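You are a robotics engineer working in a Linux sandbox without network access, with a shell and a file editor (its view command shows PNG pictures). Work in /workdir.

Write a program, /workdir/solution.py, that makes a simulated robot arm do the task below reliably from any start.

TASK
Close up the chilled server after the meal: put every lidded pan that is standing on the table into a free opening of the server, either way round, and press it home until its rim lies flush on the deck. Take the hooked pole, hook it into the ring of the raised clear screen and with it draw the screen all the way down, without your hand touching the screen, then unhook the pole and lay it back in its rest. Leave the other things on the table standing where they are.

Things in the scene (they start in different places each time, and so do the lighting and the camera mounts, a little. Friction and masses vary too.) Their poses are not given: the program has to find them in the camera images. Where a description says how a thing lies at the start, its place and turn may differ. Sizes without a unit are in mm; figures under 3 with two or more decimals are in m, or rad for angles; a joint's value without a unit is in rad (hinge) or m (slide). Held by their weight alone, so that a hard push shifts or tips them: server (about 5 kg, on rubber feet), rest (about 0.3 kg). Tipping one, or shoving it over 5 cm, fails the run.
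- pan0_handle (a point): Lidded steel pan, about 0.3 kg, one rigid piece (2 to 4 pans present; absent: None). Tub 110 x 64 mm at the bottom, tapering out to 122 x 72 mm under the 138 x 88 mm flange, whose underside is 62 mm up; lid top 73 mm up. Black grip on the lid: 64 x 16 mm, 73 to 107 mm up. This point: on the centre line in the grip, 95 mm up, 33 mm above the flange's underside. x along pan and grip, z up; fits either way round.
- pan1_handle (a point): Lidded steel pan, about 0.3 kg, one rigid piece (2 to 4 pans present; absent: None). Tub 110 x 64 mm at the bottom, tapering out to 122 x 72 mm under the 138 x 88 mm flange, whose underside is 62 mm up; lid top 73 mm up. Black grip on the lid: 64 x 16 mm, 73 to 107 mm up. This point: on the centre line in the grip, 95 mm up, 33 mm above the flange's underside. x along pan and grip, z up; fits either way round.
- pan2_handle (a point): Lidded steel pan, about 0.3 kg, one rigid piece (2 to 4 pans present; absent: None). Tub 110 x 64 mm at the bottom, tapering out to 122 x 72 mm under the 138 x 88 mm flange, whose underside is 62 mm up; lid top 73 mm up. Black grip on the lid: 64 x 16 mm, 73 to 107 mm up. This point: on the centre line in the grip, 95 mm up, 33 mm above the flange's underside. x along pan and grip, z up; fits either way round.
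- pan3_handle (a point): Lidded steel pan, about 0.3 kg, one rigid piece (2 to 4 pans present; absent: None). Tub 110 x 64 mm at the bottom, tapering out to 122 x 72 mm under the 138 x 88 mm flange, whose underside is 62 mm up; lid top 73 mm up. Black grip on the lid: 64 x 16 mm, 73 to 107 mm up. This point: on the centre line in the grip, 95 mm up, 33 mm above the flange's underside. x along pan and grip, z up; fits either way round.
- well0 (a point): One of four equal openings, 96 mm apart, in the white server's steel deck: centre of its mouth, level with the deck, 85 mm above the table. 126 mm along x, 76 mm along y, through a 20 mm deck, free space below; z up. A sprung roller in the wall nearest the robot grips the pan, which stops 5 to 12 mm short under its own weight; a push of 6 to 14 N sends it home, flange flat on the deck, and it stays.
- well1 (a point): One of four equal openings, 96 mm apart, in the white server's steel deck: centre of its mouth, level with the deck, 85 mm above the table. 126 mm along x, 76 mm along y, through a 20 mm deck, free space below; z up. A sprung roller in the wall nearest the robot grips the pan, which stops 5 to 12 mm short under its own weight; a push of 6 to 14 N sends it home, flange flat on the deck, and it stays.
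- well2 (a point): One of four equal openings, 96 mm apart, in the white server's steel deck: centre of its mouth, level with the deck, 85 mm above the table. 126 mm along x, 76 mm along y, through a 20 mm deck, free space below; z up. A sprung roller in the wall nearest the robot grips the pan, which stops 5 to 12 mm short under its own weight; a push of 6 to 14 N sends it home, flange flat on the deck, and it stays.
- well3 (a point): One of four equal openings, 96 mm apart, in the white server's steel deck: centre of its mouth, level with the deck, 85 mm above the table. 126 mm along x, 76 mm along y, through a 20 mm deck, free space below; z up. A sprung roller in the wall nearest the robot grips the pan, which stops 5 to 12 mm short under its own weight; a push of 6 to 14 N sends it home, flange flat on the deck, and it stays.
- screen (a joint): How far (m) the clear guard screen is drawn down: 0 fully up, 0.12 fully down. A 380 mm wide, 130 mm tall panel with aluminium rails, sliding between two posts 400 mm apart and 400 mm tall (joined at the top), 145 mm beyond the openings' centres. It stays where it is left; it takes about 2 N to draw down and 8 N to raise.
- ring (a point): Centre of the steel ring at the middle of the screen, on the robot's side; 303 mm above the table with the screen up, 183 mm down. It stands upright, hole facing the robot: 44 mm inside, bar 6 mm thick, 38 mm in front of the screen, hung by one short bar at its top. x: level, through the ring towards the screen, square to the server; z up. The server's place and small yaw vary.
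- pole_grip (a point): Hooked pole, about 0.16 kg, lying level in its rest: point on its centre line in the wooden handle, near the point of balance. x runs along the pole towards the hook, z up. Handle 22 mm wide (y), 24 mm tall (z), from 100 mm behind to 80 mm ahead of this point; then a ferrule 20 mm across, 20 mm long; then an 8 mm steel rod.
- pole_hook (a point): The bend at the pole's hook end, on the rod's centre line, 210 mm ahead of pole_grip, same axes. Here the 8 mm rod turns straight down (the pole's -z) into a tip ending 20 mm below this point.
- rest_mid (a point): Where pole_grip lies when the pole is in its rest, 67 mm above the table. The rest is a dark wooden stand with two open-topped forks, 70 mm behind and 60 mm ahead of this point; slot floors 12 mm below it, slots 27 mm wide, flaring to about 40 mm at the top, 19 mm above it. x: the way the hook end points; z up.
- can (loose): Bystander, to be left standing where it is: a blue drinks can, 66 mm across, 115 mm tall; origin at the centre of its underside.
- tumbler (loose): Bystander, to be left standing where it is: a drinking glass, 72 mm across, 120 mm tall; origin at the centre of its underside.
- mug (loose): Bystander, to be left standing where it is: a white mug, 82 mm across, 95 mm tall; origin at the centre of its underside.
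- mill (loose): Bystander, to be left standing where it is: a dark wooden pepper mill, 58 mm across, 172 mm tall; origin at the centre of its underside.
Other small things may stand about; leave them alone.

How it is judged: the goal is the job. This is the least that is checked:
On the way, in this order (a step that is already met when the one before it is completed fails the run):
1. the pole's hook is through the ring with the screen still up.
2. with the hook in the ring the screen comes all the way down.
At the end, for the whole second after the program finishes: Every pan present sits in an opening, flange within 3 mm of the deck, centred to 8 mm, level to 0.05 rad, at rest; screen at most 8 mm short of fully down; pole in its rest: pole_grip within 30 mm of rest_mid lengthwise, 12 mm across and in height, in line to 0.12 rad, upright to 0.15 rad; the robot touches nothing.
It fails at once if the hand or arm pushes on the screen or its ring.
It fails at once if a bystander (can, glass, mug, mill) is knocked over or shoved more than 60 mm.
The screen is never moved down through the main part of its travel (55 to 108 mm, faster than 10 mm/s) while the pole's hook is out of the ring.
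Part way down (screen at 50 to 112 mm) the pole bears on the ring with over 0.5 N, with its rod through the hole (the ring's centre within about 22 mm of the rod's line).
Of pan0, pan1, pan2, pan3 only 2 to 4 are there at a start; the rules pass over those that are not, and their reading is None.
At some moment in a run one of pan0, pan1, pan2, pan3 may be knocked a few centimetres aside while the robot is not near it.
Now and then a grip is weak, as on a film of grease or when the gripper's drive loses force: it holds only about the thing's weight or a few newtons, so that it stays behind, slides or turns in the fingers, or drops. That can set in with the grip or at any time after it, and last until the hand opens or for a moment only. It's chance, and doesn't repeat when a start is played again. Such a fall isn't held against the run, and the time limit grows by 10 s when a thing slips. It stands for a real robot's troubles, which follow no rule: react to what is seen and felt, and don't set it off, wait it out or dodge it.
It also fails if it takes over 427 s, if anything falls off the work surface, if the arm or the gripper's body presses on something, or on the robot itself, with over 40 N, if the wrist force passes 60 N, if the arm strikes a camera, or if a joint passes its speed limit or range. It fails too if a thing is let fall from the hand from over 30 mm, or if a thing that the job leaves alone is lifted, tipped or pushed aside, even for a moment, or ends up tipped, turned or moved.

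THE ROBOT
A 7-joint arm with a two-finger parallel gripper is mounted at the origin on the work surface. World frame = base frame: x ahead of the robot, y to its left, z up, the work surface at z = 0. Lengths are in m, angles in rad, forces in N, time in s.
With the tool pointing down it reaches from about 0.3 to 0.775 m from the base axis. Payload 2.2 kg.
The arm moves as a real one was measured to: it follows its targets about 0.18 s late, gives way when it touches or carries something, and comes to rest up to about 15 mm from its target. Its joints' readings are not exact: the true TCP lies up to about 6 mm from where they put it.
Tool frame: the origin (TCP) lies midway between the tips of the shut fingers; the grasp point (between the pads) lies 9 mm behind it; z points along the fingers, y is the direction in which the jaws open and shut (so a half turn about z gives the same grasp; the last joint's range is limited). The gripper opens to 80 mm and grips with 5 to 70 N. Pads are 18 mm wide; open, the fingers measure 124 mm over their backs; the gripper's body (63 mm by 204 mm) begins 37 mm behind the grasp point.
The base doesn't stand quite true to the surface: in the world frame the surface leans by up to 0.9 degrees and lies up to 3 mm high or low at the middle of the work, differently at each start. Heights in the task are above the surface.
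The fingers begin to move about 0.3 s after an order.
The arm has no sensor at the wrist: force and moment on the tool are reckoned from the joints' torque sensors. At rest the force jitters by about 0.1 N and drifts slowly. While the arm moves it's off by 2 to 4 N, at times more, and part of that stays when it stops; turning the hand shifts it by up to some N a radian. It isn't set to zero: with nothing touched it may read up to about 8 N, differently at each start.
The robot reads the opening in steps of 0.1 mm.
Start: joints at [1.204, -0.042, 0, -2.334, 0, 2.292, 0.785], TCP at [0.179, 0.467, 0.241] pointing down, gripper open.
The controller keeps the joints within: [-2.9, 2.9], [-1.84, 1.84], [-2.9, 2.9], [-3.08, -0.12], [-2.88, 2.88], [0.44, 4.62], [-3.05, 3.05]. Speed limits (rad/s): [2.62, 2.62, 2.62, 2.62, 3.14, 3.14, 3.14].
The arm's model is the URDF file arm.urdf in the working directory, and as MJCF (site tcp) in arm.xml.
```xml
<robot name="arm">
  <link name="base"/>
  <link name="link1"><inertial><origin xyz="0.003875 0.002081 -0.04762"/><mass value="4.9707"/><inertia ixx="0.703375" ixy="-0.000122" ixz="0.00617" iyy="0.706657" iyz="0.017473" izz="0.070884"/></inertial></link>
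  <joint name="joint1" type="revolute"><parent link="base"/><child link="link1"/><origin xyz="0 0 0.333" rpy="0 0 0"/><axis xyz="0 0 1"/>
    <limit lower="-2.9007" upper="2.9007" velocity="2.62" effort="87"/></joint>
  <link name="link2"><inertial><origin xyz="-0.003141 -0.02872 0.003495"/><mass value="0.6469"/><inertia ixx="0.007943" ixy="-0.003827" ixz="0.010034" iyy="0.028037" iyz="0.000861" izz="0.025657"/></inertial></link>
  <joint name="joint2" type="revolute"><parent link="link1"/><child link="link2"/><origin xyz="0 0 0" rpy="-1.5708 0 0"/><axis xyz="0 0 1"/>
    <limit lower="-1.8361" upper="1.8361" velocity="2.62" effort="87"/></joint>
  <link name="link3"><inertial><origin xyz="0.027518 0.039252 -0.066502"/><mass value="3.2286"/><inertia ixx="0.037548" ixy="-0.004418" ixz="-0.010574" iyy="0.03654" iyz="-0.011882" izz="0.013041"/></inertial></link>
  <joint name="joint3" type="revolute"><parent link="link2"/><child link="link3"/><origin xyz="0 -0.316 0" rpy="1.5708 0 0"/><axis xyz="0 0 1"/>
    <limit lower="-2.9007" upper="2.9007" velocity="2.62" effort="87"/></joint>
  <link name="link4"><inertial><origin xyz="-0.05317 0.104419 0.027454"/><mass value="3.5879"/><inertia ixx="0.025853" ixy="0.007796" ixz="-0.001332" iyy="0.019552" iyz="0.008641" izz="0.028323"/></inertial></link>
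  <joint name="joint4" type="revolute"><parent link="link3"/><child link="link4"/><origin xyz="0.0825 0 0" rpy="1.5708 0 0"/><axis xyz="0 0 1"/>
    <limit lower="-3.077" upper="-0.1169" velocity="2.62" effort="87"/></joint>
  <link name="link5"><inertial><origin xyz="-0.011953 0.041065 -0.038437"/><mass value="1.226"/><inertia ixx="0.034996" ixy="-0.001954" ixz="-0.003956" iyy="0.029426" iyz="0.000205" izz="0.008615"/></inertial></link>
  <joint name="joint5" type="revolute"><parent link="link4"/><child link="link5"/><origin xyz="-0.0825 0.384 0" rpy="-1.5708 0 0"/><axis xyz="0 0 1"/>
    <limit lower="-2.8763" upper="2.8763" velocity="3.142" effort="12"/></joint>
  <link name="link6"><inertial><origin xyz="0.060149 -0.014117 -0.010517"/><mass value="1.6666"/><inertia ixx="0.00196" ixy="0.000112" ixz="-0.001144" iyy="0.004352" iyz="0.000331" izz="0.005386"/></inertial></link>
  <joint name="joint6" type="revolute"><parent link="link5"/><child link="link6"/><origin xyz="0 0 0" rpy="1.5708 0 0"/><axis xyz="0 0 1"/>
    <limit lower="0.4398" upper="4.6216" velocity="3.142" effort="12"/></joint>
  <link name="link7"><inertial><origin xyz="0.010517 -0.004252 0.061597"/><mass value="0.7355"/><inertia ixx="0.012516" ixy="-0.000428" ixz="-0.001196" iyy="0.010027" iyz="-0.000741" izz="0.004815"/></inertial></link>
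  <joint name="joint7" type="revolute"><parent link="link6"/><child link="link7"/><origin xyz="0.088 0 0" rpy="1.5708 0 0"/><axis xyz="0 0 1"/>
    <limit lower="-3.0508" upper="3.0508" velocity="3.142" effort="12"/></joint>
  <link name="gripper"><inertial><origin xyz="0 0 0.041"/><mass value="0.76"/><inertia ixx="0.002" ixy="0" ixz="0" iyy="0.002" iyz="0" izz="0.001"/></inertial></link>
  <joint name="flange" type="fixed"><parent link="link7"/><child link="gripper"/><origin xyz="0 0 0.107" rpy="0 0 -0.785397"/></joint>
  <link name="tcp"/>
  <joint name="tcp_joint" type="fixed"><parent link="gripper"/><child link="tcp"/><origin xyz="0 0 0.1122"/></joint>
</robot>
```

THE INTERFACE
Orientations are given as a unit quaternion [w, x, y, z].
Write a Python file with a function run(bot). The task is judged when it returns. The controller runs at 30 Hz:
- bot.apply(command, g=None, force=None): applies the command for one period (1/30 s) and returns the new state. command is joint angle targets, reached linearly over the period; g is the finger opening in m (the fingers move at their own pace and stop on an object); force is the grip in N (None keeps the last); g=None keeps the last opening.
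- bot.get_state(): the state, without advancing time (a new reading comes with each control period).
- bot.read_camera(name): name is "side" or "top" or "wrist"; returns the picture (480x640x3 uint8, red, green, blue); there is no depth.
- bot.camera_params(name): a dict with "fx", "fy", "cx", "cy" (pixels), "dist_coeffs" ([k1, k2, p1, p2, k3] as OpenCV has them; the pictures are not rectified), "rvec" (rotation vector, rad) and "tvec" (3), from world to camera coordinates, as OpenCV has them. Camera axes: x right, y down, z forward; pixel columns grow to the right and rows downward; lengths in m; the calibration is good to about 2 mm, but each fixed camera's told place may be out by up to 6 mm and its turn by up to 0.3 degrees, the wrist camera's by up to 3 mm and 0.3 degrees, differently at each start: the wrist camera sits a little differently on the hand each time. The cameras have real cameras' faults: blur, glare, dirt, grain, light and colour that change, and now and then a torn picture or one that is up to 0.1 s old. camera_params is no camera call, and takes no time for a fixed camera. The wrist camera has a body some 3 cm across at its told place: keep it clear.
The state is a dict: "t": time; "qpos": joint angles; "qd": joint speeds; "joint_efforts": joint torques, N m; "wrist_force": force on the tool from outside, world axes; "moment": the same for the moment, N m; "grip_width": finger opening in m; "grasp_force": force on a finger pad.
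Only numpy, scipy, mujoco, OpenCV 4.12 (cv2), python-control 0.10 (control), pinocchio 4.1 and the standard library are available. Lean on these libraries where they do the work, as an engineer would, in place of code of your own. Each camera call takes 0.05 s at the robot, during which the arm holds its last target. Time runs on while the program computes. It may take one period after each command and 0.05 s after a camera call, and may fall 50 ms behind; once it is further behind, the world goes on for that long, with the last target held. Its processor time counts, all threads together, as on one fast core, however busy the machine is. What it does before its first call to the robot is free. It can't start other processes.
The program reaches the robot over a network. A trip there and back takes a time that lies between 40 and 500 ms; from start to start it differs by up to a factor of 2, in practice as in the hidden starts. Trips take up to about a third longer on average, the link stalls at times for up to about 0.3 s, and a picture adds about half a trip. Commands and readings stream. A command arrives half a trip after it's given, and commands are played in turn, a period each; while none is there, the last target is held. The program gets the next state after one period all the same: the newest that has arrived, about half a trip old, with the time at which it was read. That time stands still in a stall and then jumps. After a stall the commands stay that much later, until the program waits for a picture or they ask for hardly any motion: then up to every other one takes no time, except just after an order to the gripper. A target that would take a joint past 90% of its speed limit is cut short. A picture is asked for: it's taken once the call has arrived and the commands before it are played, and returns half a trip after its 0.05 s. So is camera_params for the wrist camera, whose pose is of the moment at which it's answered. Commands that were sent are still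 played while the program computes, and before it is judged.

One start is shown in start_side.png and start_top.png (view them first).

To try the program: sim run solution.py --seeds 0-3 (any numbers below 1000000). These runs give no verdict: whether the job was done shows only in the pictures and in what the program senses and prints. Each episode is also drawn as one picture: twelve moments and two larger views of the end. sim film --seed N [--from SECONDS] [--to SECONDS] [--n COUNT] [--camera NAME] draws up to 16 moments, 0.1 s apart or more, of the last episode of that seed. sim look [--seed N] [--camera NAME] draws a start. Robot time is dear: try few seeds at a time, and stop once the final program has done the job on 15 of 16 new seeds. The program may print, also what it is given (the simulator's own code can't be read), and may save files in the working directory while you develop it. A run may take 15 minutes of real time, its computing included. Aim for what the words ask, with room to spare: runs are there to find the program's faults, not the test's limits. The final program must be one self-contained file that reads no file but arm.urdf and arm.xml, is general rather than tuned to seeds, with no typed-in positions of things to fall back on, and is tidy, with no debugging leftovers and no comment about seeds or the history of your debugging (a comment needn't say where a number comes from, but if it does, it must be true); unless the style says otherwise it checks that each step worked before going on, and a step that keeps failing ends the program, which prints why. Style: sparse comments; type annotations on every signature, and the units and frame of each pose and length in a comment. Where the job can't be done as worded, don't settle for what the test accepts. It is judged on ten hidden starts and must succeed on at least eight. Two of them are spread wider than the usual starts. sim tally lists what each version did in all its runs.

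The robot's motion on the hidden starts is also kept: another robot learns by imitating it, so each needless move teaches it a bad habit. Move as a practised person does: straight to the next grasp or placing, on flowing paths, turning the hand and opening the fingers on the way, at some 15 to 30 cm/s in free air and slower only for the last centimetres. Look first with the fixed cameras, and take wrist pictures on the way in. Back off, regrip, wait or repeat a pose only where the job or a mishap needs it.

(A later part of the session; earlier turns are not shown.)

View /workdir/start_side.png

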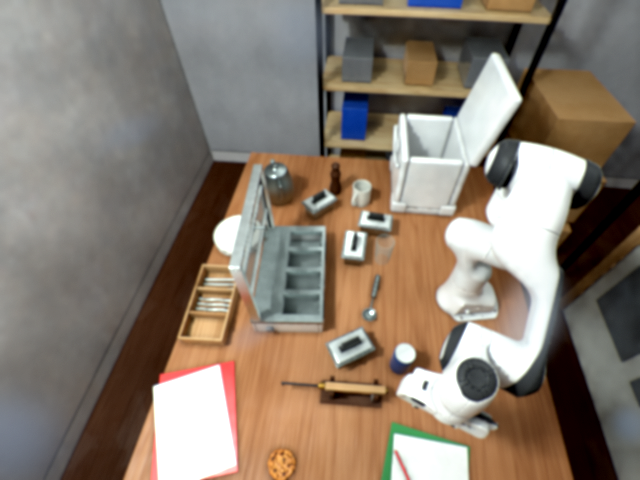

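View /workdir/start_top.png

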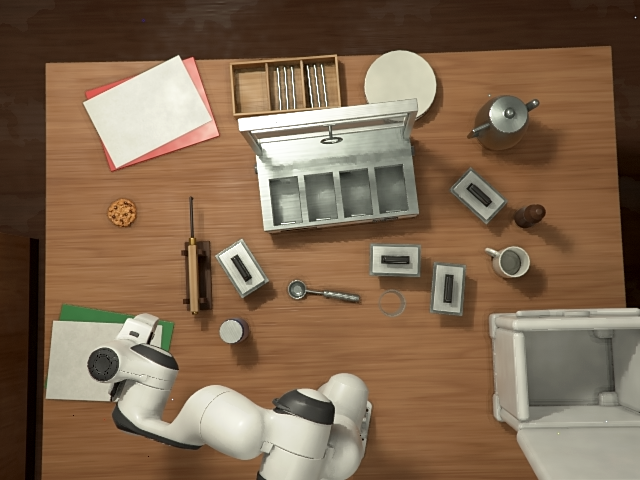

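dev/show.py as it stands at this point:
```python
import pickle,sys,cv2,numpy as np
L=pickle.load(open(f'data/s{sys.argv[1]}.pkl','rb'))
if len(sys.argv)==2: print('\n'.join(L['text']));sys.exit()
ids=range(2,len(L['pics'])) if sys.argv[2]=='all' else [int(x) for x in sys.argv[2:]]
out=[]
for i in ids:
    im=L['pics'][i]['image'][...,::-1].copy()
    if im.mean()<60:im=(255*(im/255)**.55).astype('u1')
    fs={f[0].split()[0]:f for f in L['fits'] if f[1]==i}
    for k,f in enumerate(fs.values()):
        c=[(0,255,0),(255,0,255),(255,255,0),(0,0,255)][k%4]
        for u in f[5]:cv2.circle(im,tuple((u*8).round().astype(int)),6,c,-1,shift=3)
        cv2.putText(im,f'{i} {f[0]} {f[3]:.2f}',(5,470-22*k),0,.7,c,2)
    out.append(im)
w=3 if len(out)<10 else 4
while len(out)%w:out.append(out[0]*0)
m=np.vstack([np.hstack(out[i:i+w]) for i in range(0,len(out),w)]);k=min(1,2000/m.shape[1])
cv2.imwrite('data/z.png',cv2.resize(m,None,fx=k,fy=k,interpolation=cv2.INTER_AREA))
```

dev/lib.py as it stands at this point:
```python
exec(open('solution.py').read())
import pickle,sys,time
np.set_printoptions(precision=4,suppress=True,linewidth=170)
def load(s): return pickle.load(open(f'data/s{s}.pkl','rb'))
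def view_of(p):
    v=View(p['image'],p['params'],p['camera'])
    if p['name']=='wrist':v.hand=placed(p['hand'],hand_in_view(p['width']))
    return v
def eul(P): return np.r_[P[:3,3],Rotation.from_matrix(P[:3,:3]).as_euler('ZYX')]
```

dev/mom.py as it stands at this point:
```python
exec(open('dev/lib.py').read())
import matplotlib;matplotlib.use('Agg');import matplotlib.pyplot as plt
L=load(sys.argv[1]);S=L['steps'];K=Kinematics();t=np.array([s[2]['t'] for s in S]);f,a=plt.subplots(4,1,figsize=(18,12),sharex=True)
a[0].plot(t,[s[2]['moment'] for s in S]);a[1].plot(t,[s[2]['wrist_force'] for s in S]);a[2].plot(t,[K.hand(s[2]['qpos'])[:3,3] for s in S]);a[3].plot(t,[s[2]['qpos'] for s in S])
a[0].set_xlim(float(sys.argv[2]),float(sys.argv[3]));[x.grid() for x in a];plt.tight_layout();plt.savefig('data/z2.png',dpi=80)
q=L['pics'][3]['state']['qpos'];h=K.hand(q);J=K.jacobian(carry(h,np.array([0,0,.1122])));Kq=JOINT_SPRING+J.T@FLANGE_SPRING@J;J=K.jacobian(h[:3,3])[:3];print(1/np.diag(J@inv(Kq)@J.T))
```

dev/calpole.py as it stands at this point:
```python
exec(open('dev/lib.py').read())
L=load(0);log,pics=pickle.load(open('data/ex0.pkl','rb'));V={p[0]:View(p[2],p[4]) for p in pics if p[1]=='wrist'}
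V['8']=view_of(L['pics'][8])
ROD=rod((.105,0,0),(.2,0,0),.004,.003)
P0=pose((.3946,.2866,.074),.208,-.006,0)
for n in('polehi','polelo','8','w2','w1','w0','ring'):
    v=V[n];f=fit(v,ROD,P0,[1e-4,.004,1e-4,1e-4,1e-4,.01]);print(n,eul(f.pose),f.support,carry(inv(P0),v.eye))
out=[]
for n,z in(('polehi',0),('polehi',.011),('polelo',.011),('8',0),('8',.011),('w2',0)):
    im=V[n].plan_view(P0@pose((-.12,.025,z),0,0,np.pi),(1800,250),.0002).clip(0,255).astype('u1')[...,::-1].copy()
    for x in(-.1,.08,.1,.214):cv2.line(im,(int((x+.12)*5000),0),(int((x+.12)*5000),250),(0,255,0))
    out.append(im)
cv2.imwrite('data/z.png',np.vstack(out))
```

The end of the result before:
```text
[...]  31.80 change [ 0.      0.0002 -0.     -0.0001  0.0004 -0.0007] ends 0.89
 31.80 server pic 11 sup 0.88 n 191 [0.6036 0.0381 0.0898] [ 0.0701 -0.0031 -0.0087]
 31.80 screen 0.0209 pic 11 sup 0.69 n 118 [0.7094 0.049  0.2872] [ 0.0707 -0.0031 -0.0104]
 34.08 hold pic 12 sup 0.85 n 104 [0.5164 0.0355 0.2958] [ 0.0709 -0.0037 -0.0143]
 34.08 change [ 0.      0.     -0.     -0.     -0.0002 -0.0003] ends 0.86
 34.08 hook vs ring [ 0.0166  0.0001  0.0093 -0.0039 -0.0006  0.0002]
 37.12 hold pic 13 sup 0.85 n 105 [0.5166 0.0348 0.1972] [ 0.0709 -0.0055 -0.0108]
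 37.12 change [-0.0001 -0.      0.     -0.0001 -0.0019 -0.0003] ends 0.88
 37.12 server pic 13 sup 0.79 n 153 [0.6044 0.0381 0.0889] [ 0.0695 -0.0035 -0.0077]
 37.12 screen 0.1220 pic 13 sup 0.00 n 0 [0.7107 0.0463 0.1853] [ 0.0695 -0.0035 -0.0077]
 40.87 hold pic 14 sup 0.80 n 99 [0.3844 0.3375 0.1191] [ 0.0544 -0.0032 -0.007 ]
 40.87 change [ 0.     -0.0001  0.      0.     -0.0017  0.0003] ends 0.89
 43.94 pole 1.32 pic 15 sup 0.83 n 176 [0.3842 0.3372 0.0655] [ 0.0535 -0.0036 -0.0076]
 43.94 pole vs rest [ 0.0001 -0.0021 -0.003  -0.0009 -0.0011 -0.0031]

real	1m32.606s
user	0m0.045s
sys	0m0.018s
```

```bash
cd /workdir; python dev/show.py 19 4 5 6 7 8 17 19 21 23; cp data/z.png data/z2.png; python dev/show.py 11 2 3 4 5 6 7 9 11 13; sim tally | tail -3
```

View /workdir/data/z2.png

View /workdir/data/z.png

```text
version 6, dev/com.py: 1 runs, on seeds 5; peak wrist force 2 N, highest fall 12 mm, largest shift of a thing to be left alone 0 mm
version 7, dev/sol_dev.py: 4 runs, on seeds 8,11,15,19; peak wrist force 32 N, highest fall 0 mm, largest shift of a thing to be left alone 1 mm
The program as it stands hasn't run.
```

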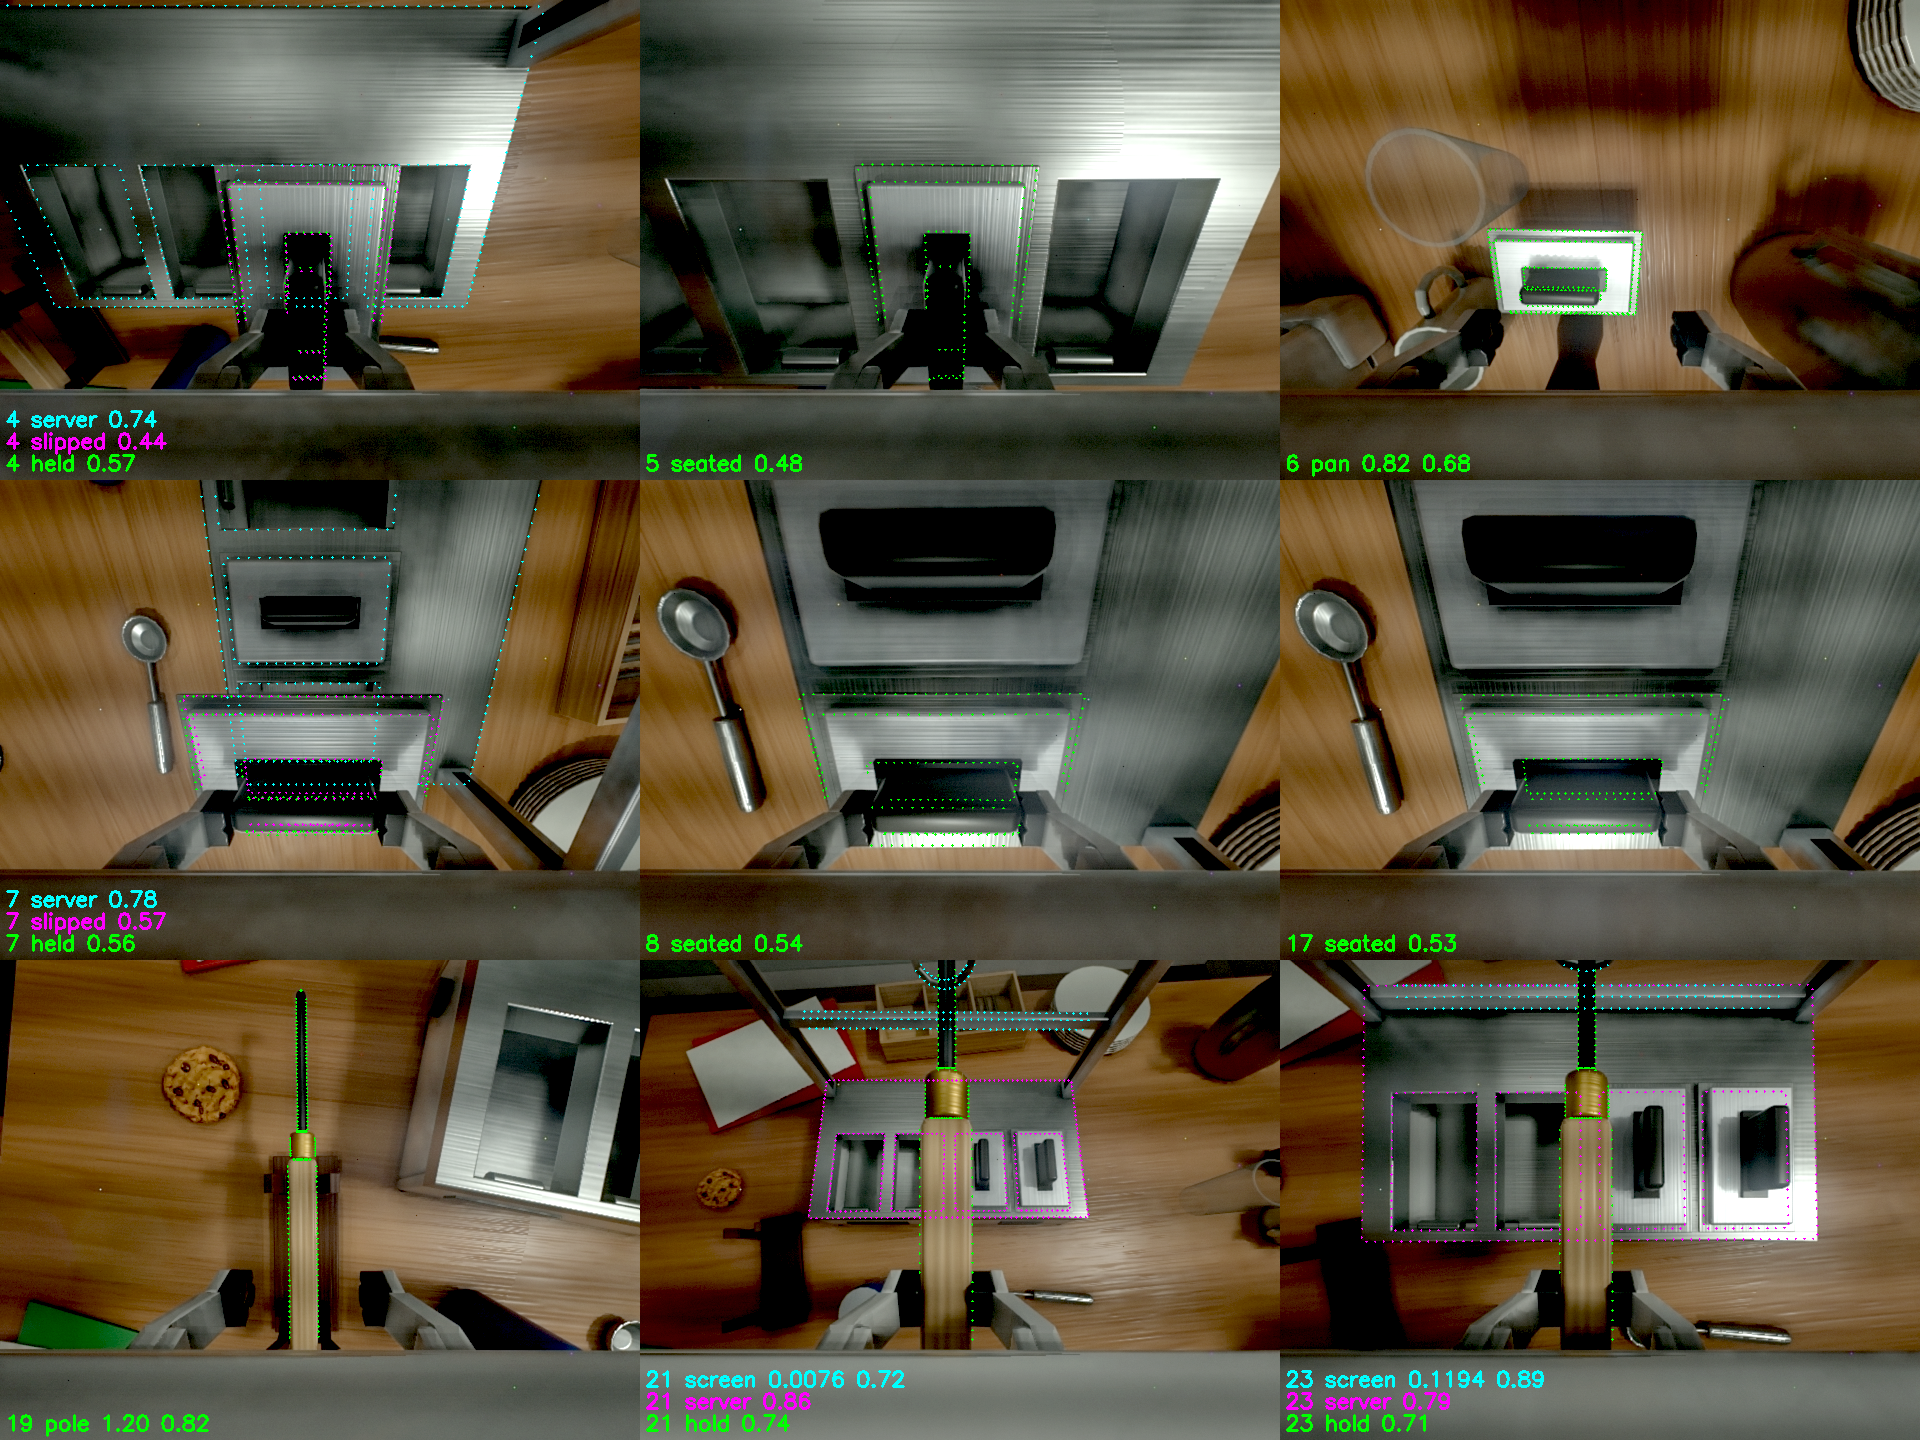

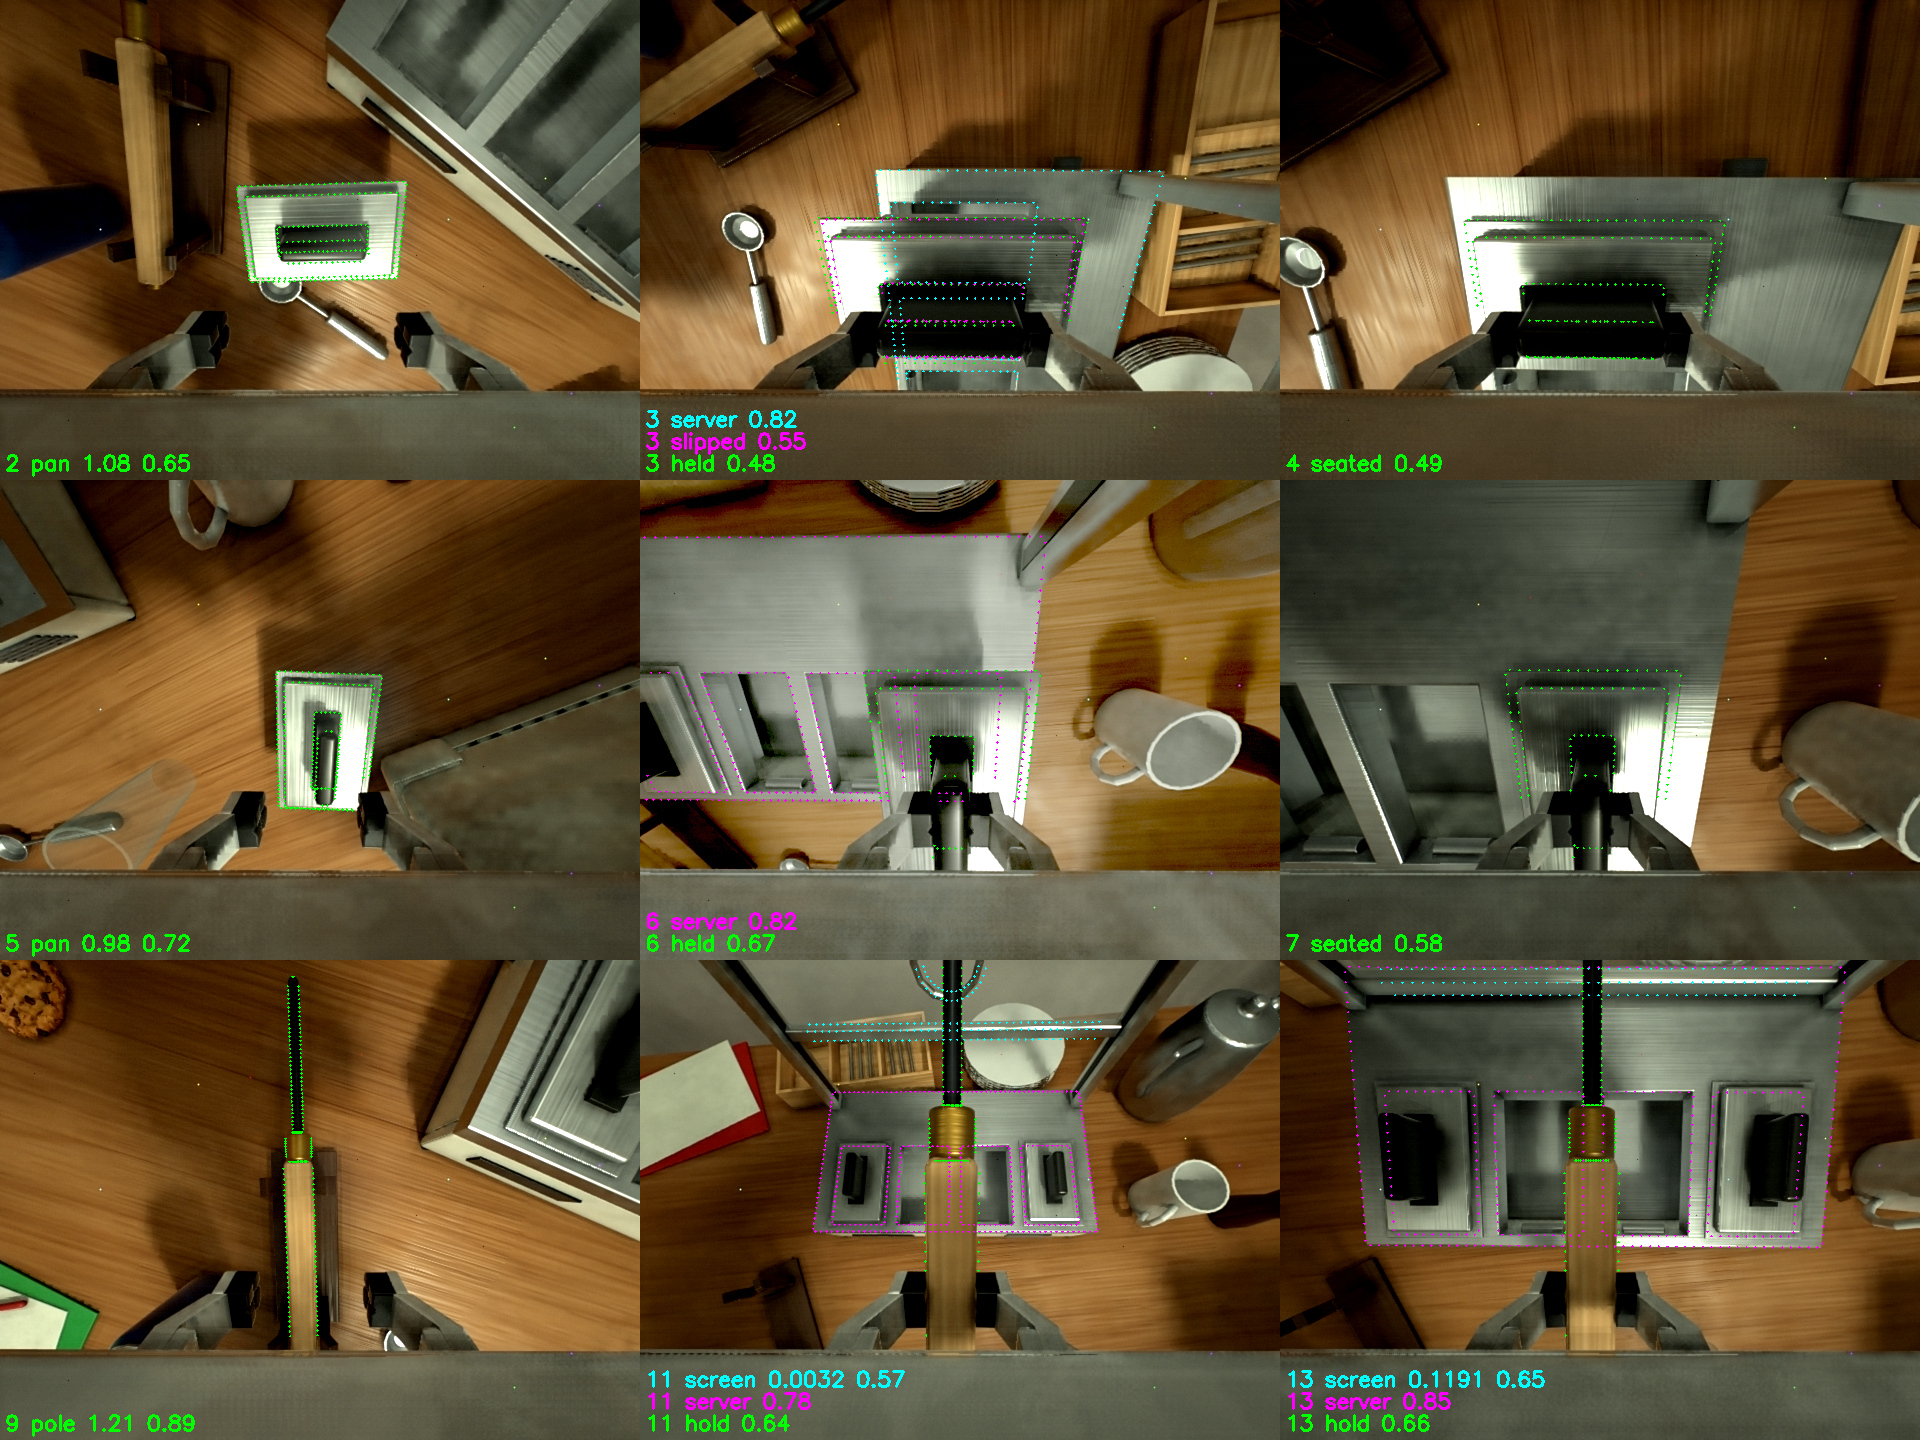

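```bash
cd /workdir; cat > dev/zoom2.py <<'E'
import pickle,sys,cv2,numpy as np
out=[]
for a in sys.argv[1:]:
    s,i=a.split(':');i=int(i);L=pickle.load(open(f'data/s{s}.pkl','rb'));x,y,k=165,135,2.2
    im=L['pics'][i]['image'][y:y+265,x:x+300,::-1]
    if im.mean()<100:im=(255*(im/255)**.6).astype('u1')
    im=cv2.resize(im,None,fx=k,fy=k,interpolation=2)
    f=[f for f in L['fits'] if f[1]==i][0]
    for u in f[5]:cv2.circle(im,tuple(((u-[x,y]+.5)*k-.5).round().astype(int)),1,(0,255,0),-1)
    out.append(im)
cv2.imwrite('data/z.png',np.vstack([np.hstack(out[i:i+3]) for i in range(0,len(out),3)]))
E
python dev/zoom2.py 19:4 19:7 11:3 11:6 15:3 15:6 8:3 0:3 0:6
cat > dev/cal2.py <<'E'
exec(open('dev/lib.py').read())
for s in (0,8,11,15,19):
    L=load(s)
    for f in L['fits']:
        if f[0]=='server' and any(g[0].startswith('screen') and g[1]==f[1] for g in L['fits']):
            v=view_of(L['pics'][f[1]]);S=f[2];row=[]
            for y in WELL_Y:
                H=S@pose((0,y,PAN_SEAT));r=best_fit(v,PAN.edges,[H@shifted(x) for x in product((0,-.002,.002),repeat=3)],(.003,.003,.004,.003,.003,.02),PAN.solids,[(L['pics'][f[1]]['hand']@pose(pitch=.3),np.array([.2,.012,.02]))])
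                if r.support>.6:row.append((y,round(r.support,2),offset(H,r.pose)[:3]))
            print(s,f[1],'d %.3f'%(v.eye[2]-S[2,3]),row)
E
python dev/cal2.py
```

View /workdir/data/z.png

```text
0 9 d 0.344 [(-0.144, 0.71, array([ 0.004 , -0.0032, -0.0036])), (-0.048, 0.77, array([0.0037, 0.0007, 0.0001])), (0.048, 0.77, array([-0.0032, -0.0051, -0.0008]))]
0 12 d 0.176 []
8 11 d 0.343 [(-0.144, 0.67, array([ 0.0028, -0.001 , -0.0013])), (-0.048, 0.67, array([ 0.0021,  0.0001, -0.001 ]))]
8 13 d 0.196 [(-0.048, 0.66, array([ 0.0015, -0.0026, -0.0045]))]
11 11 d 0.344 [(-0.144, 0.7, array([ 0.002 , -0.001 ,  0.0005])), (0.144, 0.63, array([ 0.0022,  0.0004, -0.0005]))]
11 13 d 0.211 [(-0.144, 0.67, array([ 0.0026, -0.0046, -0.0052])), (0.144, 0.6, array([ 0.0026,  0.002 , -0.0025]))]
15 11 d 0.346 [(-0.048, 0.62, array([ 0.0025,  0.0012, -0.0025])), (0.048, 0.66, array([-0.0047, -0.0011, -0.0011]))]
15 13 d 0.197 [(-0.144, 0.63, array([ 0.0013, -0.0023,  0.0002])), (-0.048, 0.69, array([ 0.0012, -0.0004, -0.0007]))]
19 21 d 0.344 [(-0.048, 0.65, array([ 0.0015, -0.0009, -0.0017])), (0.048, 0.67, array([-0.0045, -0.0047, -0.0026]))]
19 23 d 0.215 [(-0.144, 0.61, array([ 0.0014, -0.001 , -0.0024])), (-0.048, 0.67, array([ 0.0026, -0.0021, -0.0052]))]
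```

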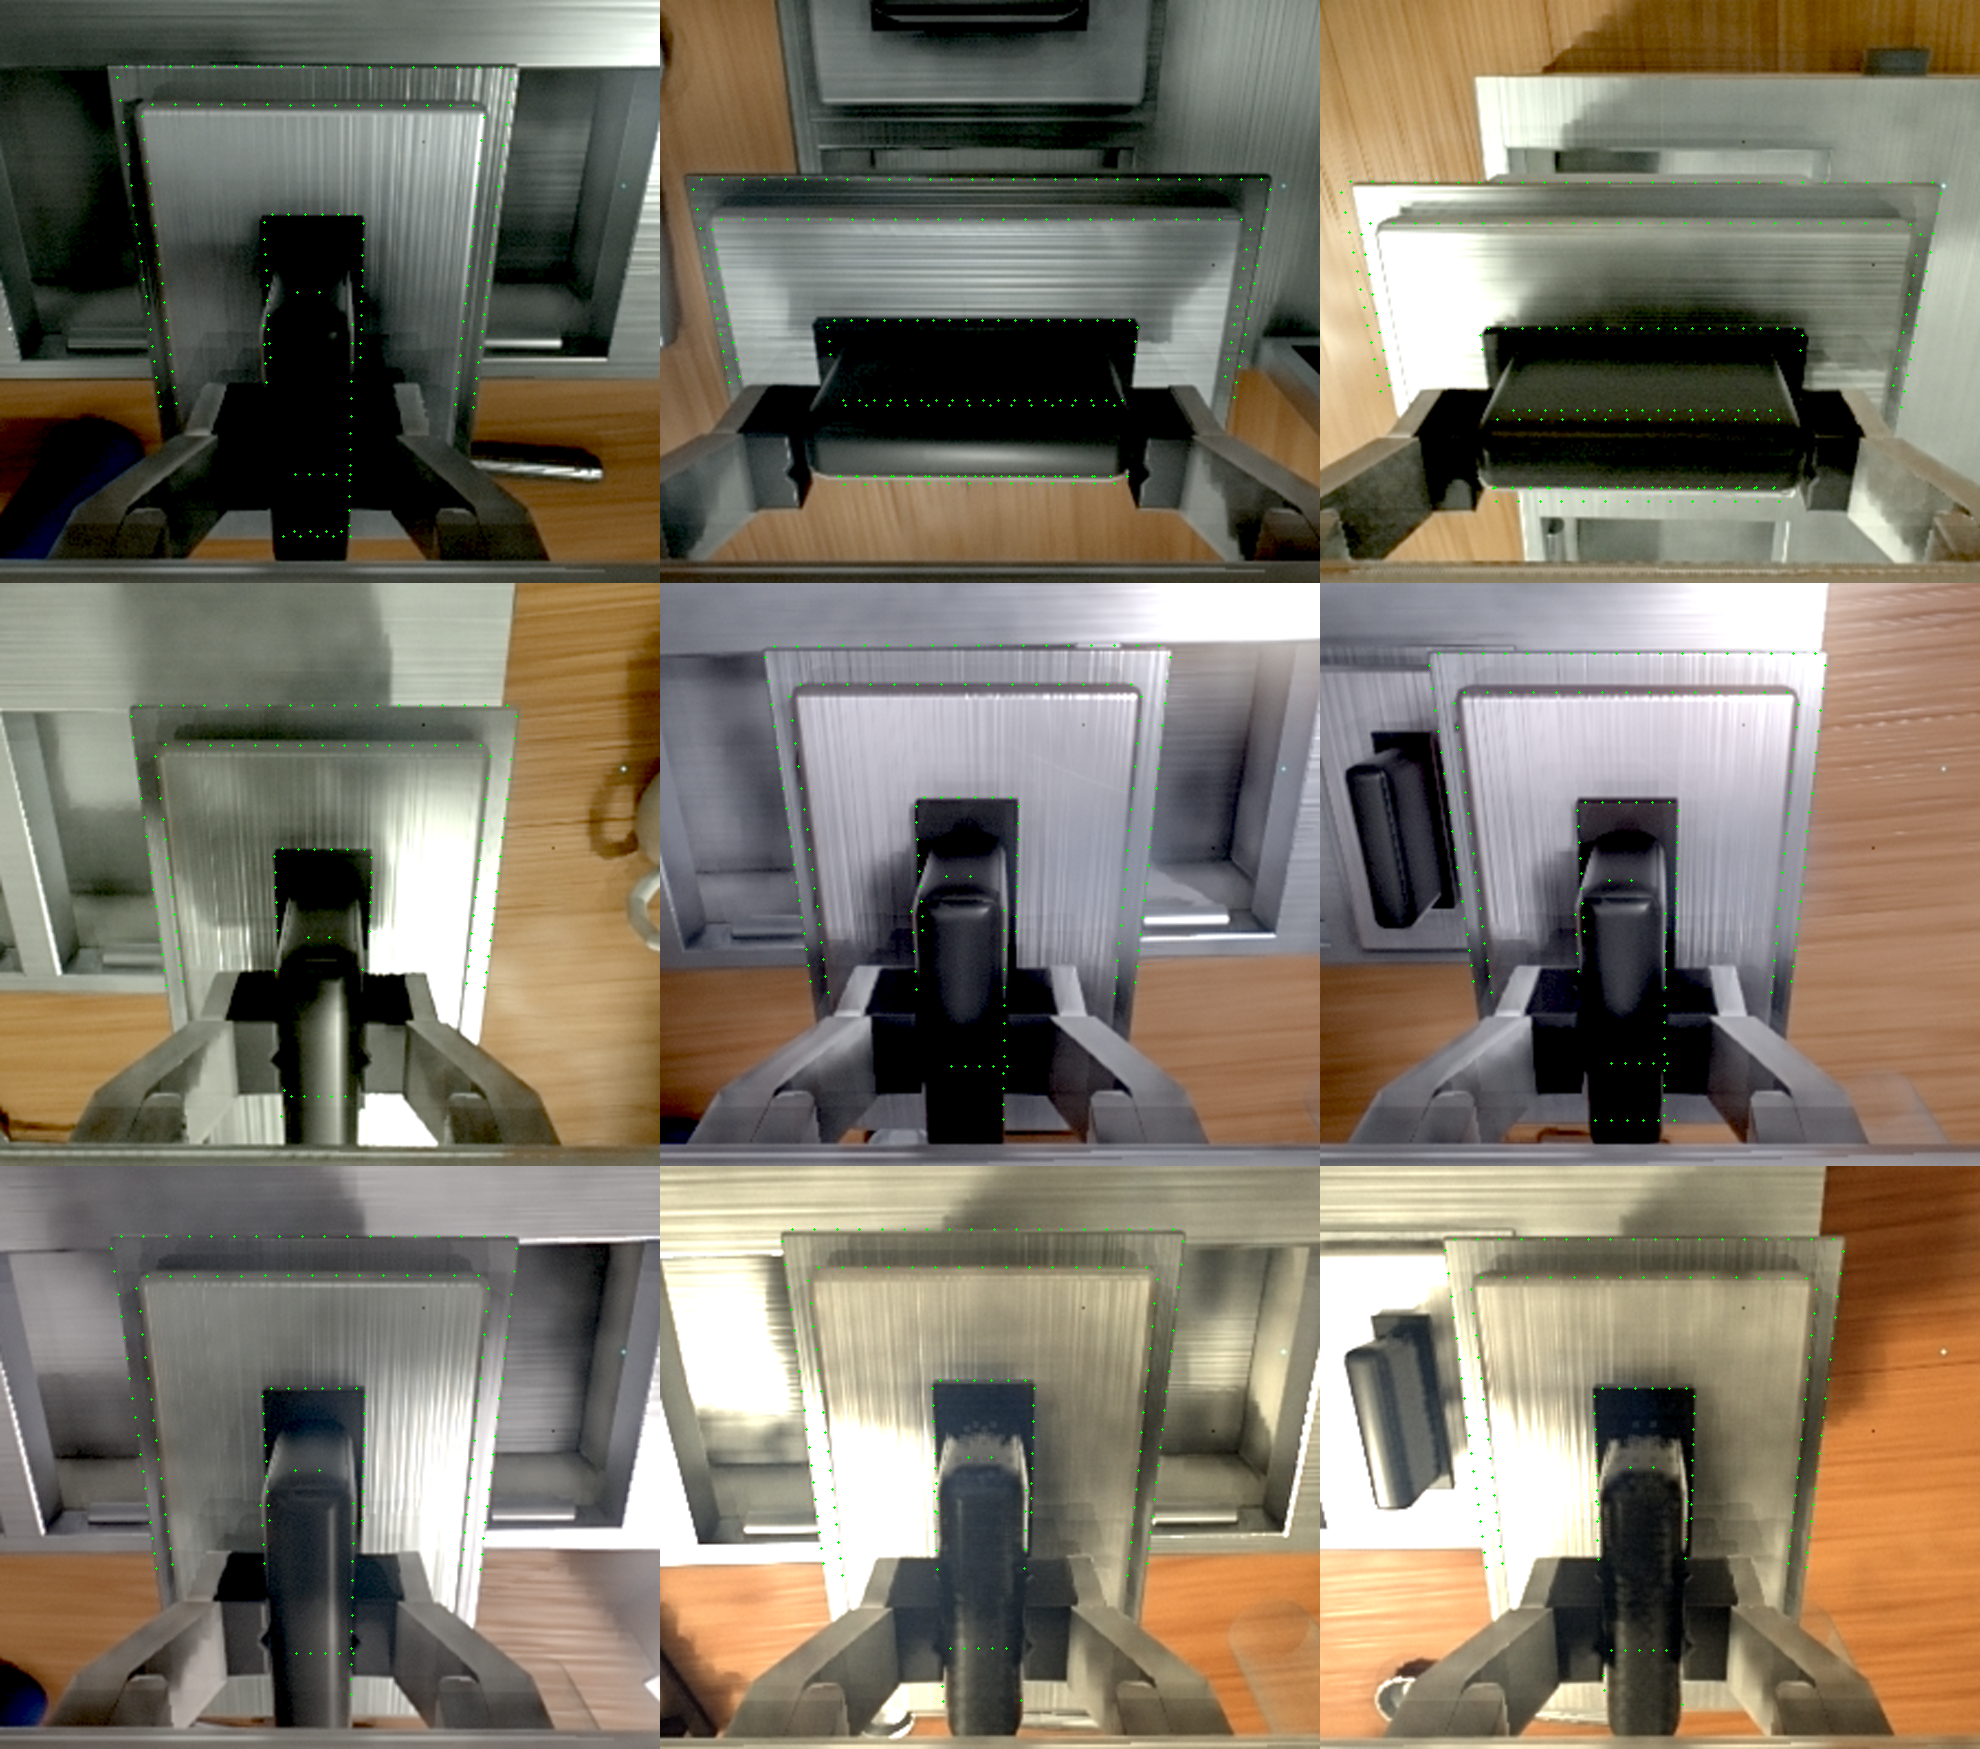

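```bash
cd /workdir; cat > dev/cal3.py <<'E'
exec(open('dev/lib.py').read())
from scipy.optimize import least_squares
items=[]
for s in (0,8,11,15,19):
    L=load(s);first=[f for f in L['fits'] if f[0]=='server']
    f=first[0];v=view_of(L['pics'][f[1]]);h=[g for g in L['fits'] if g[0]=='held' and g[1]==f[1]][0]
    items.append((v,f[2],placed(h[2],PAN_BODY)))
log,pics=pickle.load(open('data/ex0.pkl','rb'))
for p in pics:
    if p[1]=='wrist' and p[0] in('ringt','ring','w0','w1','w2'):
        v=View(p[2],p[4]);S=pose((.583,.042,.094),-.078,-.006,.005);v.hand=placed(Kinematics().hand(p[3]['qpos']),hand_in_view(p[3]['grip_width']))
        items.append((v,best_fit(v,SERVER.edges,[S@shifted(x) for x in product(np.arange(-2,3)*.002,np.arange(-2,3)*.002,(0,))],(.004,)*3+(.01,)*3,POSTS).pose,[]))
def model(d):
    return np.vstack([rectangle(d[0],d[1],(0,y,0),step=.0081)[:] for y in WELL_Y]+[rectangle((d[3]-d[2])/2,d[4],((d[3]+d[2])/2,0,0),step=.008)])
d0=np.array([.0638,.0392,-.074,.165,.21]);E0=model(d0);dE=[(model(d0+1e-5*e)-E0)[:,:3]/1e-5 for e in np.eye(5)]
d=d0.copy();P=[i[1] for i in items]
for it in range(4):
    obs=[];E=E0.copy();E[:,:3]+=sum(a*b for a,b in zip(d-d0,dE))
    for (v,_,bl),S in zip(items,P):
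        m=v.sees(carry(S,E[:,:3]),bl+placed(S,POSTS));_,px,t=v.outline(E[m],S);n=t[:,::-1]*[-1,1];sh=np.arange(-3.5,3.6,.25)
        pr=np.mean([v.sample(px[:,None]+sh[:,None]*n[:,None]+k*t[:,None]) for k in(-2,0,2)],0);g=norm(pr[:,4:]-pr[:,:-4],axis=2);k=g.argmax(1);ok=(g.max(1)>12)&(k>0)&(k<g.shape[1]-1)
        obs.append((np.where(m)[0][ok],(px+sh[2:-2][k][:,None]*n)[ok],n[ok]))
    def res(x):
        X=E0[:,:3]+sum(a*b for a,b in zip(x[:5]*1e-3,dE))
        return np.concatenate([((v.project(carry(S@nudge(x[5+6*j:11+6*j]*1e-3),X[i]))-u)*n).sum(1) for j,((v,_,_),S,(i,u,n)) in enumerate(zip(items,P,obs))]+[x[5:]*.02])
    r=least_squares(res,np.r_[(d-d0)*1e3,np.zeros(6*len(P))],loss='cauchy',f_scale=.5);d=d0+r.x[:5]*1e-3;P=[S@nudge(r.x[5+6*j:11+6*j]*1e-3) for j,S in enumerate(P)];print(d,np.median(abs(r.fun)))
for (v,S0,_),S in zip(items,P):print(eul(S),'%.4f'%(S[2,3]-S0[2,3]),'%.2f'%(v.eye[2]-S[2,3]))
E
python dev/cal3.py
```

```text
Traceback (most recent call last):
  File "/workdir/dev/cal3.py", line 15, in <module>
    d0=np.array([.0638,.0392,-.074,.165,.21]);E0=model(d0);dE=[(model(d0+1e-5*e)-E0)[:,:3]/1e-5 for e in np.eye(5)]
                                                                ~~~~~~~~~~~~~~~~^~~
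ValueError: operands could not be broadcast together with shapes (374,7) (372,7)
```

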